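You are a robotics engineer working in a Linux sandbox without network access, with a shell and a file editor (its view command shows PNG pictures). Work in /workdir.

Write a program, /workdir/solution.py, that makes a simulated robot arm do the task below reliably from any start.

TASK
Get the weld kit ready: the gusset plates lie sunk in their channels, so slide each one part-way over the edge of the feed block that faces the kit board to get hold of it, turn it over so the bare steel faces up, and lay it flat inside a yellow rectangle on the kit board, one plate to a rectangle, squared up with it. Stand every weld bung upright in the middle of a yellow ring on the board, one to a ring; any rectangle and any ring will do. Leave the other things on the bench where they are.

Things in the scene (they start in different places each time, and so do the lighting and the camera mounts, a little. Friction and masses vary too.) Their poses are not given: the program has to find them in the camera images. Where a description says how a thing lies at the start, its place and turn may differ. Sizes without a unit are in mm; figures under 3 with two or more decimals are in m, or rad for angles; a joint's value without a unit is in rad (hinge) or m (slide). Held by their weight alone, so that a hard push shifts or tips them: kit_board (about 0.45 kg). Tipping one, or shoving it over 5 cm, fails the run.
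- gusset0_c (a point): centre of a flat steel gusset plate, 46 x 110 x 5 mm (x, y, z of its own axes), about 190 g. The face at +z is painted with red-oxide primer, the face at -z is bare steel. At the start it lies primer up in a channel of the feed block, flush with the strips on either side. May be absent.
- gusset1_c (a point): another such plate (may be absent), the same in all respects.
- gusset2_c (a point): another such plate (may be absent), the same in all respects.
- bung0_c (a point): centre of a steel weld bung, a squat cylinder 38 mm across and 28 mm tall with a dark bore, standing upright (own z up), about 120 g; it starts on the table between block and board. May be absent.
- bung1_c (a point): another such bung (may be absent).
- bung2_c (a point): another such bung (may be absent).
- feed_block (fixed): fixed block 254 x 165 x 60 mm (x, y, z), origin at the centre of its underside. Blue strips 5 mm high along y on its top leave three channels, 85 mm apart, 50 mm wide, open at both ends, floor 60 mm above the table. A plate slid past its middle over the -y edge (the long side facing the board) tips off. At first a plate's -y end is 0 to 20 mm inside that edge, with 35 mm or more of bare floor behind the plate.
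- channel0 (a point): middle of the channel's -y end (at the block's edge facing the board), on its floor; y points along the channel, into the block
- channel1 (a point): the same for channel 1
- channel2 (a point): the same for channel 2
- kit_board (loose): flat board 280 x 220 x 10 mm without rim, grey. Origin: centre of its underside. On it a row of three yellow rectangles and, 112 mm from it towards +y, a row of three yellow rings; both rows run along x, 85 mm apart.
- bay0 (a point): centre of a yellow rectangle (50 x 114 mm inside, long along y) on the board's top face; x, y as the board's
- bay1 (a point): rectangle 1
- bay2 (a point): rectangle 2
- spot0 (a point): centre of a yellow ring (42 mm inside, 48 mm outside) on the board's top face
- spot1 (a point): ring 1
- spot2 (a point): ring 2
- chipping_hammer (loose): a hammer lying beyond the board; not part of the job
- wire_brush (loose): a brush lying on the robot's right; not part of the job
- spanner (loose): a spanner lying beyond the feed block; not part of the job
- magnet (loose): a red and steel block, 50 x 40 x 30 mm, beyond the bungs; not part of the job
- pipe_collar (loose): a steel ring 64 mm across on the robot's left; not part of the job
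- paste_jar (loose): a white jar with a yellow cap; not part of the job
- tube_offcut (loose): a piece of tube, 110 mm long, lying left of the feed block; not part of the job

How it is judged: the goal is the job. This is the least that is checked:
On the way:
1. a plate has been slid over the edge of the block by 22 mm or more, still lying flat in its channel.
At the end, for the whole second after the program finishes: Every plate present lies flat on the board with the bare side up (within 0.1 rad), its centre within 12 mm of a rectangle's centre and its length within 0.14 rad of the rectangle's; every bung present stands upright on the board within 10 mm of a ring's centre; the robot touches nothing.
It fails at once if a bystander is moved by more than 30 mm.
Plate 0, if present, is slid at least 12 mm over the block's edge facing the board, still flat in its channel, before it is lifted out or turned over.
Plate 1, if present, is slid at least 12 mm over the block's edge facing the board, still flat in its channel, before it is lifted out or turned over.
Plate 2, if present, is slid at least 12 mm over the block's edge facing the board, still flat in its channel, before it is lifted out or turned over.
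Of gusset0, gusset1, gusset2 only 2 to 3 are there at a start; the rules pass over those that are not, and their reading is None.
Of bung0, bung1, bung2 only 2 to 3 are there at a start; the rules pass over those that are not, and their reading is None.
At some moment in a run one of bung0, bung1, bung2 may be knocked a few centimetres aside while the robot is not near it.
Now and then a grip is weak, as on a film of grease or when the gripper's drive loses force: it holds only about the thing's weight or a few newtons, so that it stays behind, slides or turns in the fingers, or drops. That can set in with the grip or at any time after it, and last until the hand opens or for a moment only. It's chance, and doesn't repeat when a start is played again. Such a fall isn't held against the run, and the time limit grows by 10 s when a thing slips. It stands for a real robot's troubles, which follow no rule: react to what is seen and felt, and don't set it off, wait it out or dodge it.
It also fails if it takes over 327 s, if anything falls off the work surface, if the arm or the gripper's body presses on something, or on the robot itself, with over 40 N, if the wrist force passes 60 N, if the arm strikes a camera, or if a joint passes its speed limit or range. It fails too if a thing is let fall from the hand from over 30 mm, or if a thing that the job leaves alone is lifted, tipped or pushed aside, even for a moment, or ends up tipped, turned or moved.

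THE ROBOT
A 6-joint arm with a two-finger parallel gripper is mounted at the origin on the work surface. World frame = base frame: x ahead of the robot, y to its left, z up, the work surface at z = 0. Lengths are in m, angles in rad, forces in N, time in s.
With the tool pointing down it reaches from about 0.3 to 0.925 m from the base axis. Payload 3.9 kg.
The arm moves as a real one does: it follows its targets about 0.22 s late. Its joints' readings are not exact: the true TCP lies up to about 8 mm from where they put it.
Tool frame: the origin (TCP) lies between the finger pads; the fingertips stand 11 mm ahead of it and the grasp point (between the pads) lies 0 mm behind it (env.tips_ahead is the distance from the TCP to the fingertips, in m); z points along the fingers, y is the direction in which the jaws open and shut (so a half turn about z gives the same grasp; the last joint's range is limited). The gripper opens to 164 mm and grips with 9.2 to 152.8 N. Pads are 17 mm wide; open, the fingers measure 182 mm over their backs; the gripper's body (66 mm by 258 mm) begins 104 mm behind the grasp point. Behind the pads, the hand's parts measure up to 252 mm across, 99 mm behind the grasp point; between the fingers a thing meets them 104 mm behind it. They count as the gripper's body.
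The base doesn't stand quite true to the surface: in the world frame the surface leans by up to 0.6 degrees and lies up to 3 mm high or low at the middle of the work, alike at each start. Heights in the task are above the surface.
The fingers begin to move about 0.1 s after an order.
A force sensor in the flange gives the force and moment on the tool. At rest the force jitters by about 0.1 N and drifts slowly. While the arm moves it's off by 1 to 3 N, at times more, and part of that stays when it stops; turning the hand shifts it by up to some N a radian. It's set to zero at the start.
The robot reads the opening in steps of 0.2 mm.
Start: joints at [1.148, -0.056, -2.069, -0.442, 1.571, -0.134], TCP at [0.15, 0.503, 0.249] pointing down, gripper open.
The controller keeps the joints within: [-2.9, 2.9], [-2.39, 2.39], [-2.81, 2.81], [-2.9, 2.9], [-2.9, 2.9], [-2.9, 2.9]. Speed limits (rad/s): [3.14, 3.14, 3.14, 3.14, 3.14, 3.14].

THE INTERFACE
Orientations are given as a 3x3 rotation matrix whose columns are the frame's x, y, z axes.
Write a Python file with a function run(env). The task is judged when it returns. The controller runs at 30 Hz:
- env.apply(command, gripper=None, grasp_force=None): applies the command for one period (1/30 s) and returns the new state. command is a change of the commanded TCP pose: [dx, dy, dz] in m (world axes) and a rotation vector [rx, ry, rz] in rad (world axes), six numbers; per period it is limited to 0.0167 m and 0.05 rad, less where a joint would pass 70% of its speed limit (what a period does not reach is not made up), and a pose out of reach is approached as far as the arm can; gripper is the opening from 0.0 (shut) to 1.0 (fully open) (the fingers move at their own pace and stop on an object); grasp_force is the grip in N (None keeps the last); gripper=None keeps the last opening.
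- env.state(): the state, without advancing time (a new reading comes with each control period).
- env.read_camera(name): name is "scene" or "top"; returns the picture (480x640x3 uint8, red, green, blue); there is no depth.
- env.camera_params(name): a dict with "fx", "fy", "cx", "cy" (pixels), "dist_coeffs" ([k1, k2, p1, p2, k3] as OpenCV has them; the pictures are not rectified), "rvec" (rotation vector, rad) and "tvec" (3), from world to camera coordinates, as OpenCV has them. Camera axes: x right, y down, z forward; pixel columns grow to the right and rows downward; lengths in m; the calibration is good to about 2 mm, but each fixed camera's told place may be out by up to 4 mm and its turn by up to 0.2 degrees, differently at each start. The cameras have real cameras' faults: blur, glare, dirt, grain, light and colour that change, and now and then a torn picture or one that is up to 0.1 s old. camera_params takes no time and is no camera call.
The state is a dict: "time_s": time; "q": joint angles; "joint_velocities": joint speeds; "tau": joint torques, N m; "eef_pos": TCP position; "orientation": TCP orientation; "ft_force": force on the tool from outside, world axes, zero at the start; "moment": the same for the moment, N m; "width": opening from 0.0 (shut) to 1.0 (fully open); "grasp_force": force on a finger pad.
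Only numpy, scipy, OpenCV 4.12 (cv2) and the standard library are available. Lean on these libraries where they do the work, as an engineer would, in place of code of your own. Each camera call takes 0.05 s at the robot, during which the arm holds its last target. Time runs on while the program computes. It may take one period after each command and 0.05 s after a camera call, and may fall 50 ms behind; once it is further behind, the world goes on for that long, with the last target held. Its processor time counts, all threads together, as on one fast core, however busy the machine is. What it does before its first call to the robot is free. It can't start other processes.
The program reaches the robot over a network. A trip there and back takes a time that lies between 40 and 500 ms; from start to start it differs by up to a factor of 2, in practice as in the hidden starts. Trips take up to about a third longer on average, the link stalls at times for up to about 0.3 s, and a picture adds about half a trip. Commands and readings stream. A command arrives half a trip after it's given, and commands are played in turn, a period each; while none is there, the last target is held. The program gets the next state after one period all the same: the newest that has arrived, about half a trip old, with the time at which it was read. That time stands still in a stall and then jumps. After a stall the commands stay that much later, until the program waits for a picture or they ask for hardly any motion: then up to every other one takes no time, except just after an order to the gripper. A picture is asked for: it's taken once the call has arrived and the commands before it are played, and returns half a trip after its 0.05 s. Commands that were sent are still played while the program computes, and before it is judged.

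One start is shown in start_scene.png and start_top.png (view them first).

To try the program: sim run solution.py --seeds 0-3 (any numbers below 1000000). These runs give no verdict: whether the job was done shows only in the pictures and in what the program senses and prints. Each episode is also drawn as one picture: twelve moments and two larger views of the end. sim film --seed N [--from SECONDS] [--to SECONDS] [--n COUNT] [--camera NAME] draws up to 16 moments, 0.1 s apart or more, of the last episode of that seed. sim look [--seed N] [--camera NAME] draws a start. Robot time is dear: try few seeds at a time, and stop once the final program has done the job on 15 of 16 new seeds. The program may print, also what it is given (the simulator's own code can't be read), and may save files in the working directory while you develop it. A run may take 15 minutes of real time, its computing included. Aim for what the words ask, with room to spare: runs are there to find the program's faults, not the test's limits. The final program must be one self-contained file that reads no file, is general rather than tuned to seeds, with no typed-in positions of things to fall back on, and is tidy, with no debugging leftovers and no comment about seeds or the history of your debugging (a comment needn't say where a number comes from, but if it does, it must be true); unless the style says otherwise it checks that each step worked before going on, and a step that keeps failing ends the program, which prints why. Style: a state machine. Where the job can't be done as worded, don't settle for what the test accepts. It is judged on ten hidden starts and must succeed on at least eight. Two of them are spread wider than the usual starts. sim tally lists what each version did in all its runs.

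View /workdir/start_scene.png

View /workdir/start_top.png

```bash
cd /workdir; ls -la; sim --help; sim run --help; sim film --help; sim look --help; nproc; python3 -c "import cv2,scipy,numpy;print(cv2.__version__,scipy.__version__,numpy.__version__)"
```

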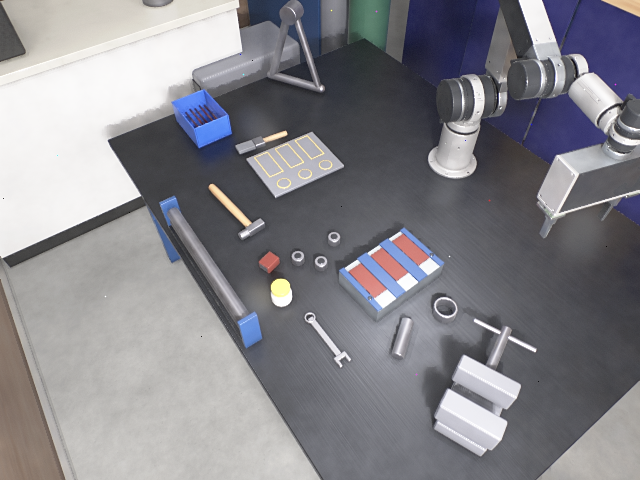

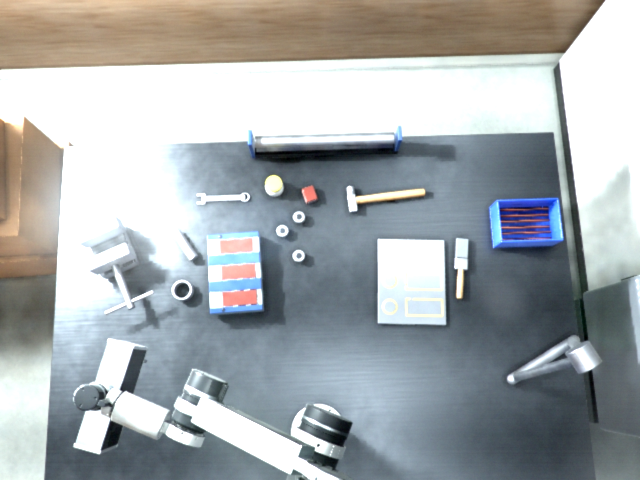

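```text
total 716
drwxr-xr-x  3 agent agent   4096 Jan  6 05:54 .
drwxr-xr-x 23 root  root    4096 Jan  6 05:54 ..
drwxr-xr-x  2 agent agent   4096 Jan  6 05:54 pics
-rw-r--r--  1 agent agent 410646 Jan  1  1970 start_scene.png
-rw-r--r--  1 agent agent 304199 Jan  1  1970 start_top.png
usage: sim [-h] {run,look,film,tally} ...

positional arguments:
  {run,look,film,tally}

options:
  -h, --help            show this help message and exit
usage: sim run [-h] [--seeds SEEDS] [--film] program

positional arguments:
  program

options:
  -h, --help     show this help message and exit
  --seeds SEEDS
  --film
usage: sim film [-h] [--seed SEED] [--from START] [--to STOP] [--n N]
                [--camera CAMERA]

options:
  -h, --help       show this help message and exit
  --seed SEED
  --from START
  --to STOP
  --n N
  --camera CAMERA
usage: sim look [-h] [--seed SEED] [--camera CAMERA]

options:
  -h, --help       show this help message and exit
  --seed SEED
  --camera CAMERA
4
4.12.0 1.16.1 2.3.5
```

```bash
cd /workdir; mkdir -p data; cat > probe.py <<'E'
import numpy as np, cv2, pickle, time, os
def run(env):
    s=env.state()
    d={'s':s,'cam':{n:env.camera_params(n) for n in('scene','top')},'img':{'scene':[],'top':[]}}
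    for i in range(4):
        for n in('scene','top'):
            d['img'][n].append(env.read_camera(n))
    print(env.state()['time_s'], env.tips_ahead)
    k=len(os.listdir('data'))
    tag='%.5f'%d['cam']['top']['tvec'][0]
    print(tag, d['cam'], s)
    pickle.dump(d,open('data/s_%s.pkl'%tag,'wb'))
E
time sim run probe.py --seeds 0-3; ls data pics
```

```text
seed 0: ran (3.17 s)
  peaks (forces smoothed over 0.04 s; joint_speed as a share of its limit): {'wrist_N': 0.03, 'joint_speed': 0.0}
  printed:
    1.8083 0.011
    -0.03703 {'scene': {'fx': 489.59, 'fy': 489.59, 'cx': 316.41, 'cy': 217.19, 'dist_coeffs': array([0., 0., 0., 0., 0.]), 'rvec': array([ 0.79254561,  2.66710829, -0.95269079]), 'tvec': array([ 0.49927533, -0.19001377,  1.75223274])}, 'top': {'fx': 610.48, 'fy': 610.1999999999999, 'cx': 319.0733333333333, 'cy': 238.20666666666668, 'dist_coeffs': array([0., 0., 0., 0., 0.]), 'rvec': array([ 2.12860232, -2.08796849,  0.23152223]), 'tvec': array([-0.03703154,  0.58404302,  1.90140044])}} {'time_s': 0.0, 'q': array([ 1.14779958, -0.05598046, -2.06954141, -0.44137646,  1.57080163,
           -0.13420467]), 'joint_velocities': array([ 0.00056758, -0.00042613, -0.00164586, -0.00087681, -0.00146705,
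           -0.00016259]), 'tau': array([-9.24453711e-02, -2.66192306e+01,  2.96744218e+01, -7.85661219e+00,
           -1.45608061e-02,  7.78557324e-03]), 'eef_pos': array([0.14936477, 0.50288506, 0.24888994]), 'orientation': array([[ 2.84794135e-01,  9.58588530e-01, -5.74674177e-04],
           [ 9.58587716e-01, -2.84794651e-01, -1.26363856e-03],
           [-1.37497356e-03, -1.90998756e-04, -9.99999036e-01]]), 'ft_force': array([0., 0., 0.]), 'moment': array([-7.02159852e-05, -9.87961344e-04,  5.97628092e-04]), 'grasp_force': 0.0, 'width': 0.9994392295501645}
seed 1: ran (3.45 s)
  peaks (forces smoothed over 0.04 s; joint_speed as a share of its limit): {'wrist_N': 0.03, 'joint_speed': 0.0}
  printed:
    2.075 0.011
    0.00327 {'scene': {'fx': 489.59, 'fy': 489.59, 'cx': 316.41, 'cy': 217.19, 'dist_coeffs': array([0., 0., 0., 0., 0.]), 'rvec': array([ 0.77564929,  2.69795637, -0.96397312]), 'tvec': array([ 0.52942083, -0.20083277,  1.74229813])}, 'top': {'fx': 610.48, 'fy': 610.1999999999999, 'cx': 319.0733333333333, 'cy': 238.20666666666668, 'dist_coeffs': array([0., 0., 0., 0., 0.]), 'rvec': array([ 2.04323525, -2.17051194,  0.24207685]), 'tvec': array([0.0032739 , 0.59238169, 1.88189387])}} {'time_s': 0.0, 'q': array([ 1.14780177, -0.05597846, -2.06954445, -0.44137863,  1.57080225,
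           -0.1341989 ]), 'joint_velocities': array([-0.00025371,  0.00015282, -0.00147069, -0.00043195,  0.00081833,
            0.00087368]), 'tau': array([-8.82163938e-02, -2.66448032e+01,  2.96840738e+01, -7.85371607e+00,
            6.98912106e-03,  1.81454110e-02]), 'eef_pos': array([0.1493632 , 0.50288475, 0.24888773]), 'orientation': array([[ 2.84797574e-01,  9.58587508e-01, -5.76411455e-04],
           [ 9.58586691e-01, -2.84798092e-01, -1.26600391e-03],
           [-1.37773642e-03, -1.91985507e-04, -9.99999032e-01]]), 'ft_force': array([0., 0., 0.]), 'moment': array([0.01145103, 0.00763358, 0.00431488]), 'grasp_force': 0.0, 'width': 0.9994392295501645}
seed 2: ran (3.59 s)
  peaks (forces smoothed over 0.04 s; joint_speed as a share of its limit): {'wrist_N': 0.03, 'joint_speed': 0.0}
  printed:
    2.2167 0.011
    -0.04667 {'scene': {'fx': 489.59, 'fy': 489.59, 'cx': 316.41, 'cy': 217.19, 'dist_coeffs': array([0., 0., 0., 0., 0.]), 'rvec': array([ 0.72637827,  2.69086023, -0.96310507]), 'tvec': array([ 0.51395452, -0.17020621,  1.74175948])}, 'top': {'fx': 610.48, 'fy': 610.1999999999999, 'cx': 319.0733333333333, 'cy': 238.20666666666668, 'dist_coeffs': array([0., 0., 0., 0., 0.]), 'rvec': array([ 2.18631541, -2.01563435,  0.22114241]), 'tvec': array([-0.04667248,  0.57892431,  1.88444629])}} {'time_s': 0.0, 'q': array([ 1.1478047 , -0.05597839, -2.06954305, -0.44137666,  1.57079988,
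           -0.13419715]), 'joint_velocities': array([-4.01812474e-04, -5.88685621e-04,  2.98722866e-04,  4.59794092e-05,
            2.42863329e-04, -1.03587165e-03]), 'tau': array([-9.23753137e-02, -2.66619934e+01,  2.96736597e+01, -7.85700096e+00,
           -1.27912680e-02, -1.40626658e-02]), 'eef_pos': array([0.14936237, 0.50288495, 0.24888802]), 'orientation': array([[ 2.84796436e-01,  9.58587847e-01, -5.74506116e-04],
           [ 9.58587027e-01, -2.84796952e-01, -1.26756308e-03],
           [-1.37868816e-03, -1.89716661e-04, -9.99999032e-01]]), 'ft_force': array([0., 0., 0.]), 'moment': array([-0.00017579,  0.00166359,  0.0012545 ]), 'grasp_force': 0.0, 'width': 0.9994392295501645}
seed 3: ran (2.94 s, 0.05 s of it while the program computed)
  peaks (forces smoothed over 0.04 s; joint_speed as a share of its limit): {'wrist_N': 0.03, 'joint_speed': 0.0}
  printed:
    1.5417 0.011
    -0.04007 {'scene': {'fx': 489.59, 'fy': 489.59, 'cx': 316.41, 'cy': 217.19, 'dist_coeffs': array([0., 0., 0., 0., 0.]), 'rvec': array([ 0.75043718,  2.67963779, -0.99108876]), 'tvec': array([ 0.53021872, -0.15680782,  1.74847105])}, 'top': {'fx': 610.48, 'fy': 610.1999999999999, 'cx': 319.0733333333333, 'cy': 238.20666666666668, 'dist_coeffs': array([0., 0., 0., 0., 0.]), 'rvec': array([ 2.13565386, -2.10458877,  0.20329962]), 'tvec': array([-0.04007003,  0.56761828,  1.92532168])}} {'time_s': 0.0, 'q': array([ 1.14780259, -0.05597878, -2.06954523, -0.44137691,  1.57080519,
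           -0.13420005]), 'joint_velocities': array([-0.0005974 ,  0.00053686, -0.00032655,  0.00028239, -0.00071139,
           -0.00075697]), 'tau': array([-1.08697445e-01, -2.66908746e+01,  2.96692663e+01, -7.83512216e+00,
           -3.58870500e-03, -2.81168394e-03]), 'eef_pos': array([0.14936165, 0.50288446, 0.24888709]), 'orientation': array([[ 2.84795684e-01,  9.58588067e-01, -5.79981689e-04],
           [ 9.58587250e-01, -2.84796208e-01, -1.26678523e-03],
           [-1.37950179e-03, -1.95188086e-04, -9.99999029e-01]]), 'ft_force': array([0., 0., 0.]), 'moment': array([-0.00901476,  0.00141196,  0.00687218]), 'grasp_force': 0.0, 'width': 0.9994392295501645}
4 run
data:
s_-0.03703.pkl
s_-0.04007.pkl
s_-0.04667.pkl
s_0.00327.pkl

pics:

real	0m13.081s
user	0m0.042s
sys	0m0.004s
```

```bash
cd /workdir; cat > viz.py <<'E'
import numpy as np, cv2, pickle, glob
def ortho(img,c,z,x0=0.25,x1=0.95,y0=-0.5,y1=0.5,res=0.001):
    X,Y=np.meshgrid(np.arange(x1,x0,-res),np.arange(y1,y0,-res),indexing='ij')
    R=cv2.Rodrigues(c['rvec'])[0]
    P=np.stack([X,Y,np.full_like(X,z)],-1)@R.T+c['tvec']
    return cv2.remap(img,(c['fx']*P[...,0]/P[...,2]+c['cx']).astype('f4'),(c['fy']*P[...,1]/P[...,2]+c['cy']).astype('f4'),cv2.INTER_CUBIC)
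if __name__=='__main__':
  for i,t in enumerate(['-0.03703','0.00327','-0.04667','-0.04007']):
    d=pickle.load(open('data/s_%s.pkl'%t,'rb'))
    o=[ortho(np.median(d['img'][n],0).astype('u1'),d['cam'][n],0.03) for n in('top','scene')]
    cv2.imwrite('pics/o%d.png'%i,np.vstack(o)[...,::-1])
    for n in d['cam']:
        c=d['cam'][n];print(n,-cv2.Rodrigues(c['rvec'])[0].T@c['tvec'])
E
python3 viz.py; sim look --seed 5; sim look --seed 5 --camera top; ls pics
```

View /workdir/pics/o0.png

View /workdir/pics/o1.png

View /workdir/pics/o2.png

```text
scene [1.11670152 0.77448294 1.22835441]
top [ 0.1631178  -0.02483314  1.98256832]
scene [1.09999647 0.79464868 1.23075759]
top [ 0.16488602 -0.00492515  1.96602128]
scene [1.08984998 0.7991068  1.22494933]
top [ 0.16094787 -0.03262812  1.96507015]
scene [1.10620843 0.79844541 1.22542215]
top [ 0.19021633 -0.03624162  1.99829027]
picture: /workdir/pics/look_1.png
picture: /workdir/pics/look_2.png
look_1.png
look_2.png
o0.png
o1.png
o2.png
o3.png
```

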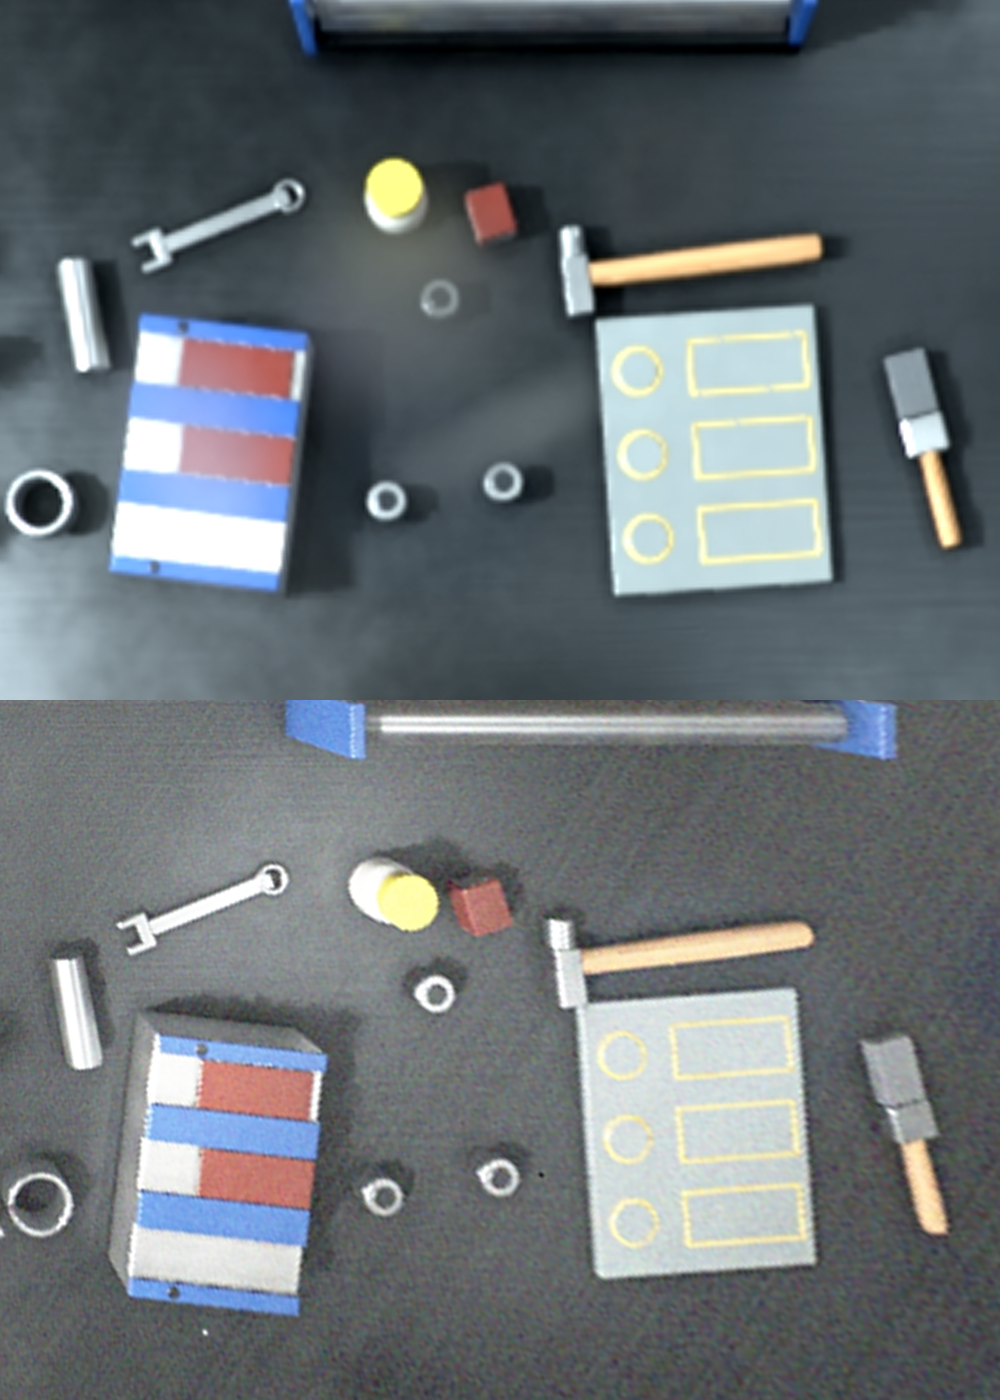

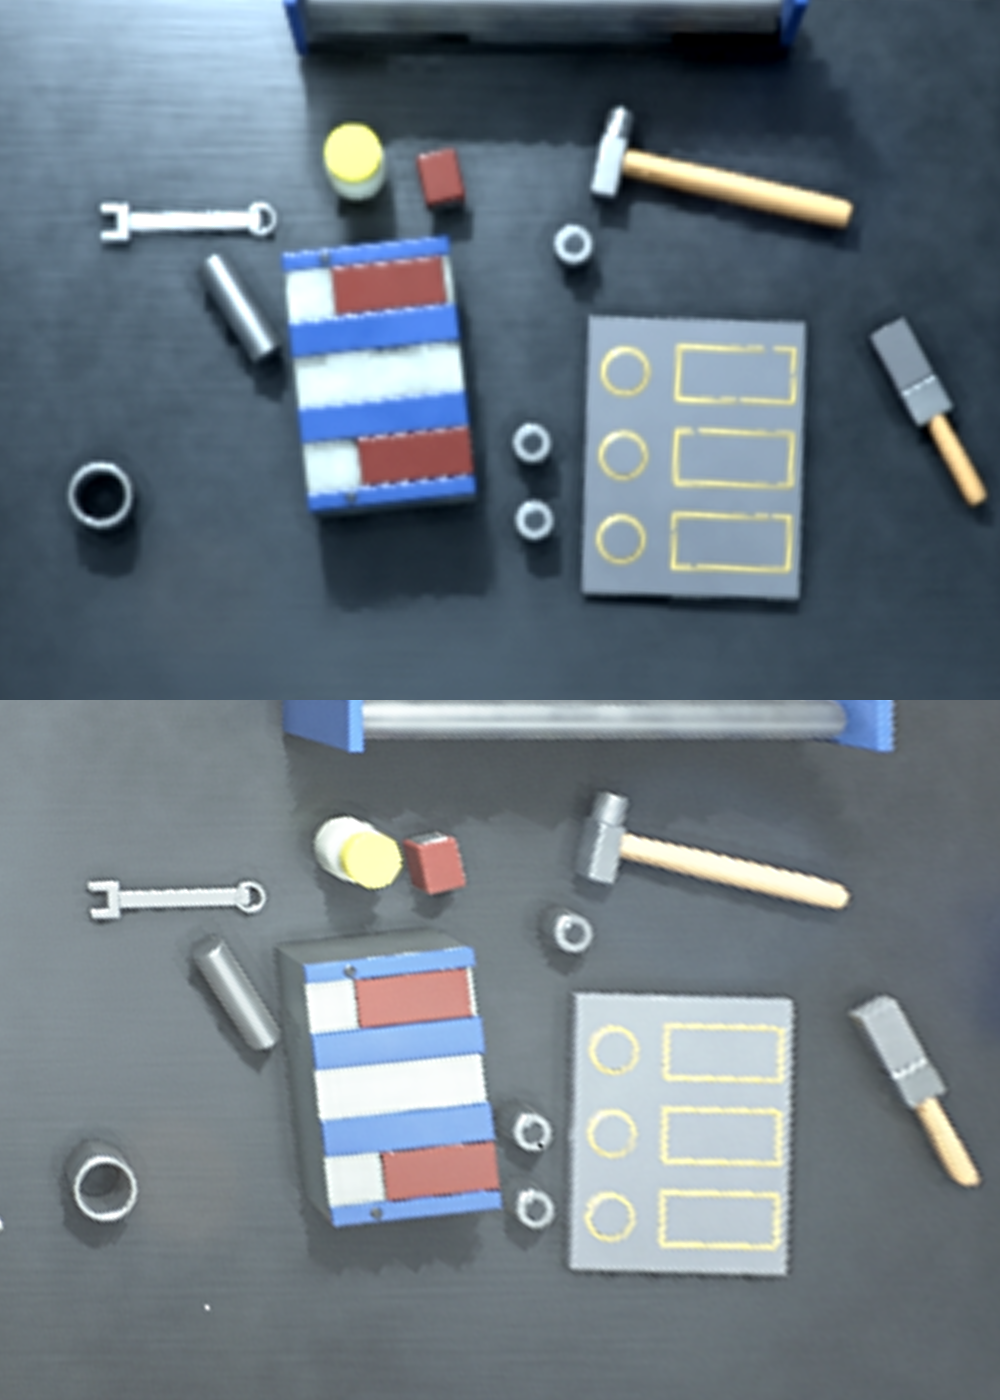

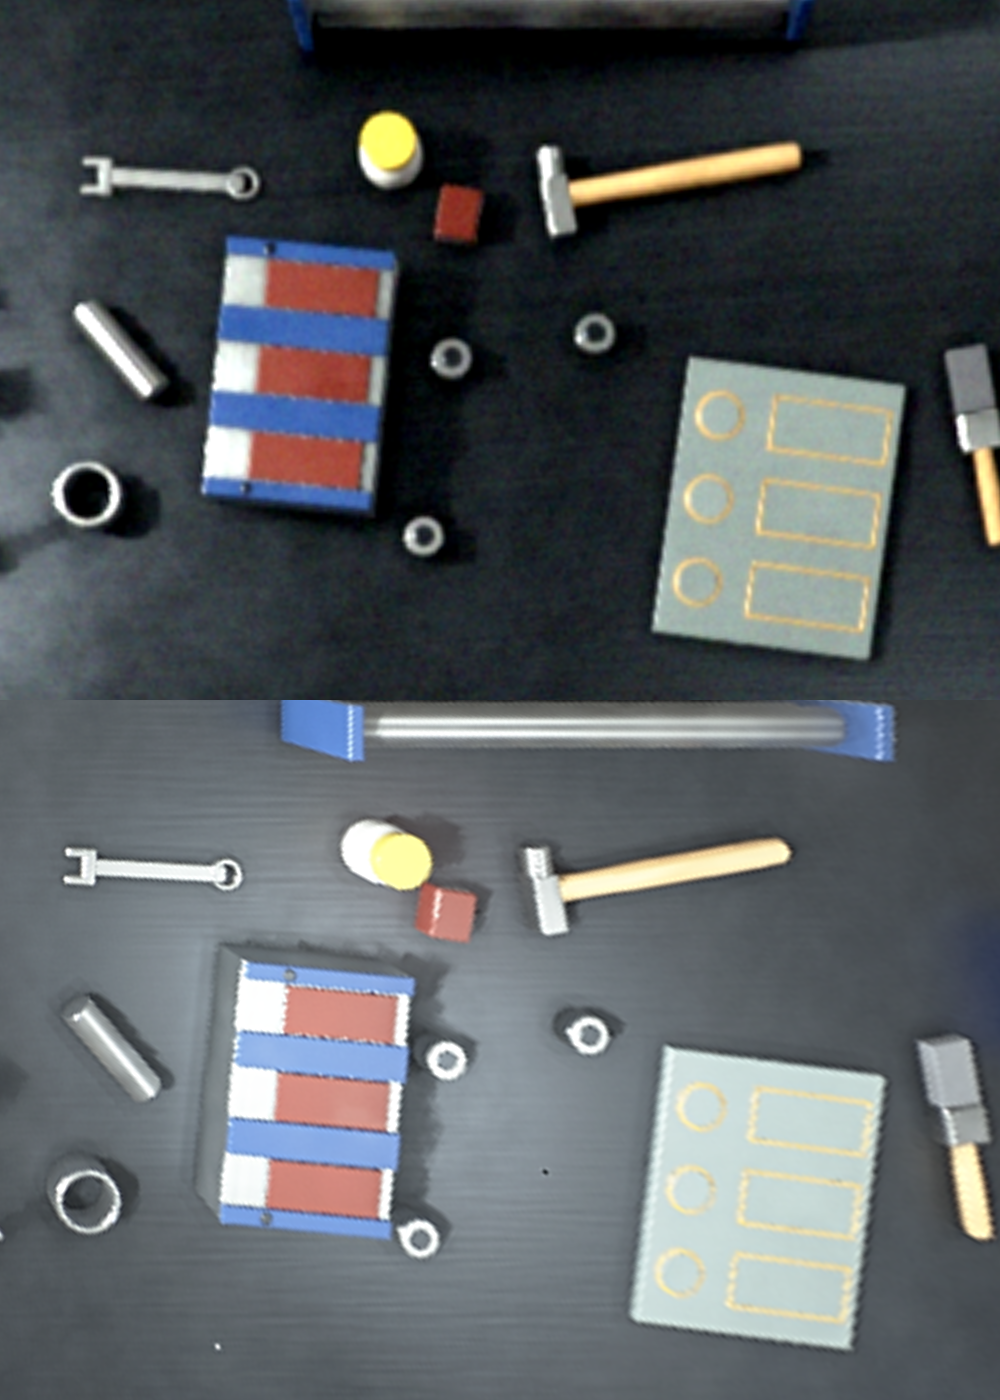

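```bash
cd /workdir; cat > probe.py <<'E'
import numpy as np, pickle
def run(env):
    d={'cam':{n:env.camera_params(n) for n in('scene','top')},'img':{'scene':[],'top':[]}}
    for i in range(3):
        for n in('scene','top'):
            d['img'][n].append(env.read_camera(n))
    tag='%.5f'%d['cam']['top']['tvec'][0]
    print('TAG',tag)
    pickle.dump(d,open('data/s_%s.pkl'%tag,'wb'))
E
sim run probe.py --seeds 4-23 | grep -E "^seed|TAG" | paste - - | awk '{print $2,$NF}' | tr -d : > tags.txt
printf "0 -0.03703\n1 0.00327\n2 -0.04667\n3 -0.04007\n" | cat - tags.txt > t && mv t tags.txt
while read s t; do mv data/s_$t.pkl data/start$s.pkl; done < tags.txt; ls data
python3 - <<'E'
from viz import *
for n in('top','scene'):
  o=[]
  for i in range(24):
    d=pickle.load(open('data/start%d.pkl'%i,'rb'))
    o.append(ortho(d['img'][n][0],d['cam'][n],0.03,0.2,1.0,-0.6,0.6,0.003)[:266,:400])
  cv2.imwrite('pics/all_%s.png'%n,np.vstack([np.hstack(o[i:i+4]) for i in range(0,24,4)])[...,::-1])
im=cv2.imread('start_scene.png')[60:280,480:640]
cv2.imwrite('pics/hand.png',cv2.resize(im,None,fx=5,fy=5,interpolation=cv2.INTER_CUBIC))
E
```

View /workdir/pics/all_top.png

View /workdir/pics/all_scene.png

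View /workdir/pics/hand.png

```text
start0.pkl
start1.pkl
start10.pkl
start11.pkl
start12.pkl
start13.pkl
start14.pkl
start15.pkl
start16.pkl
start17.pkl
start18.pkl
start19.pkl
start2.pkl
start20.pkl
start21.pkl
start22.pkl
start23.pkl
start3.pkl
start4.pkl
start5.pkl
start6.pkl
start7.pkl
start8.pkl
start9.pkl
```

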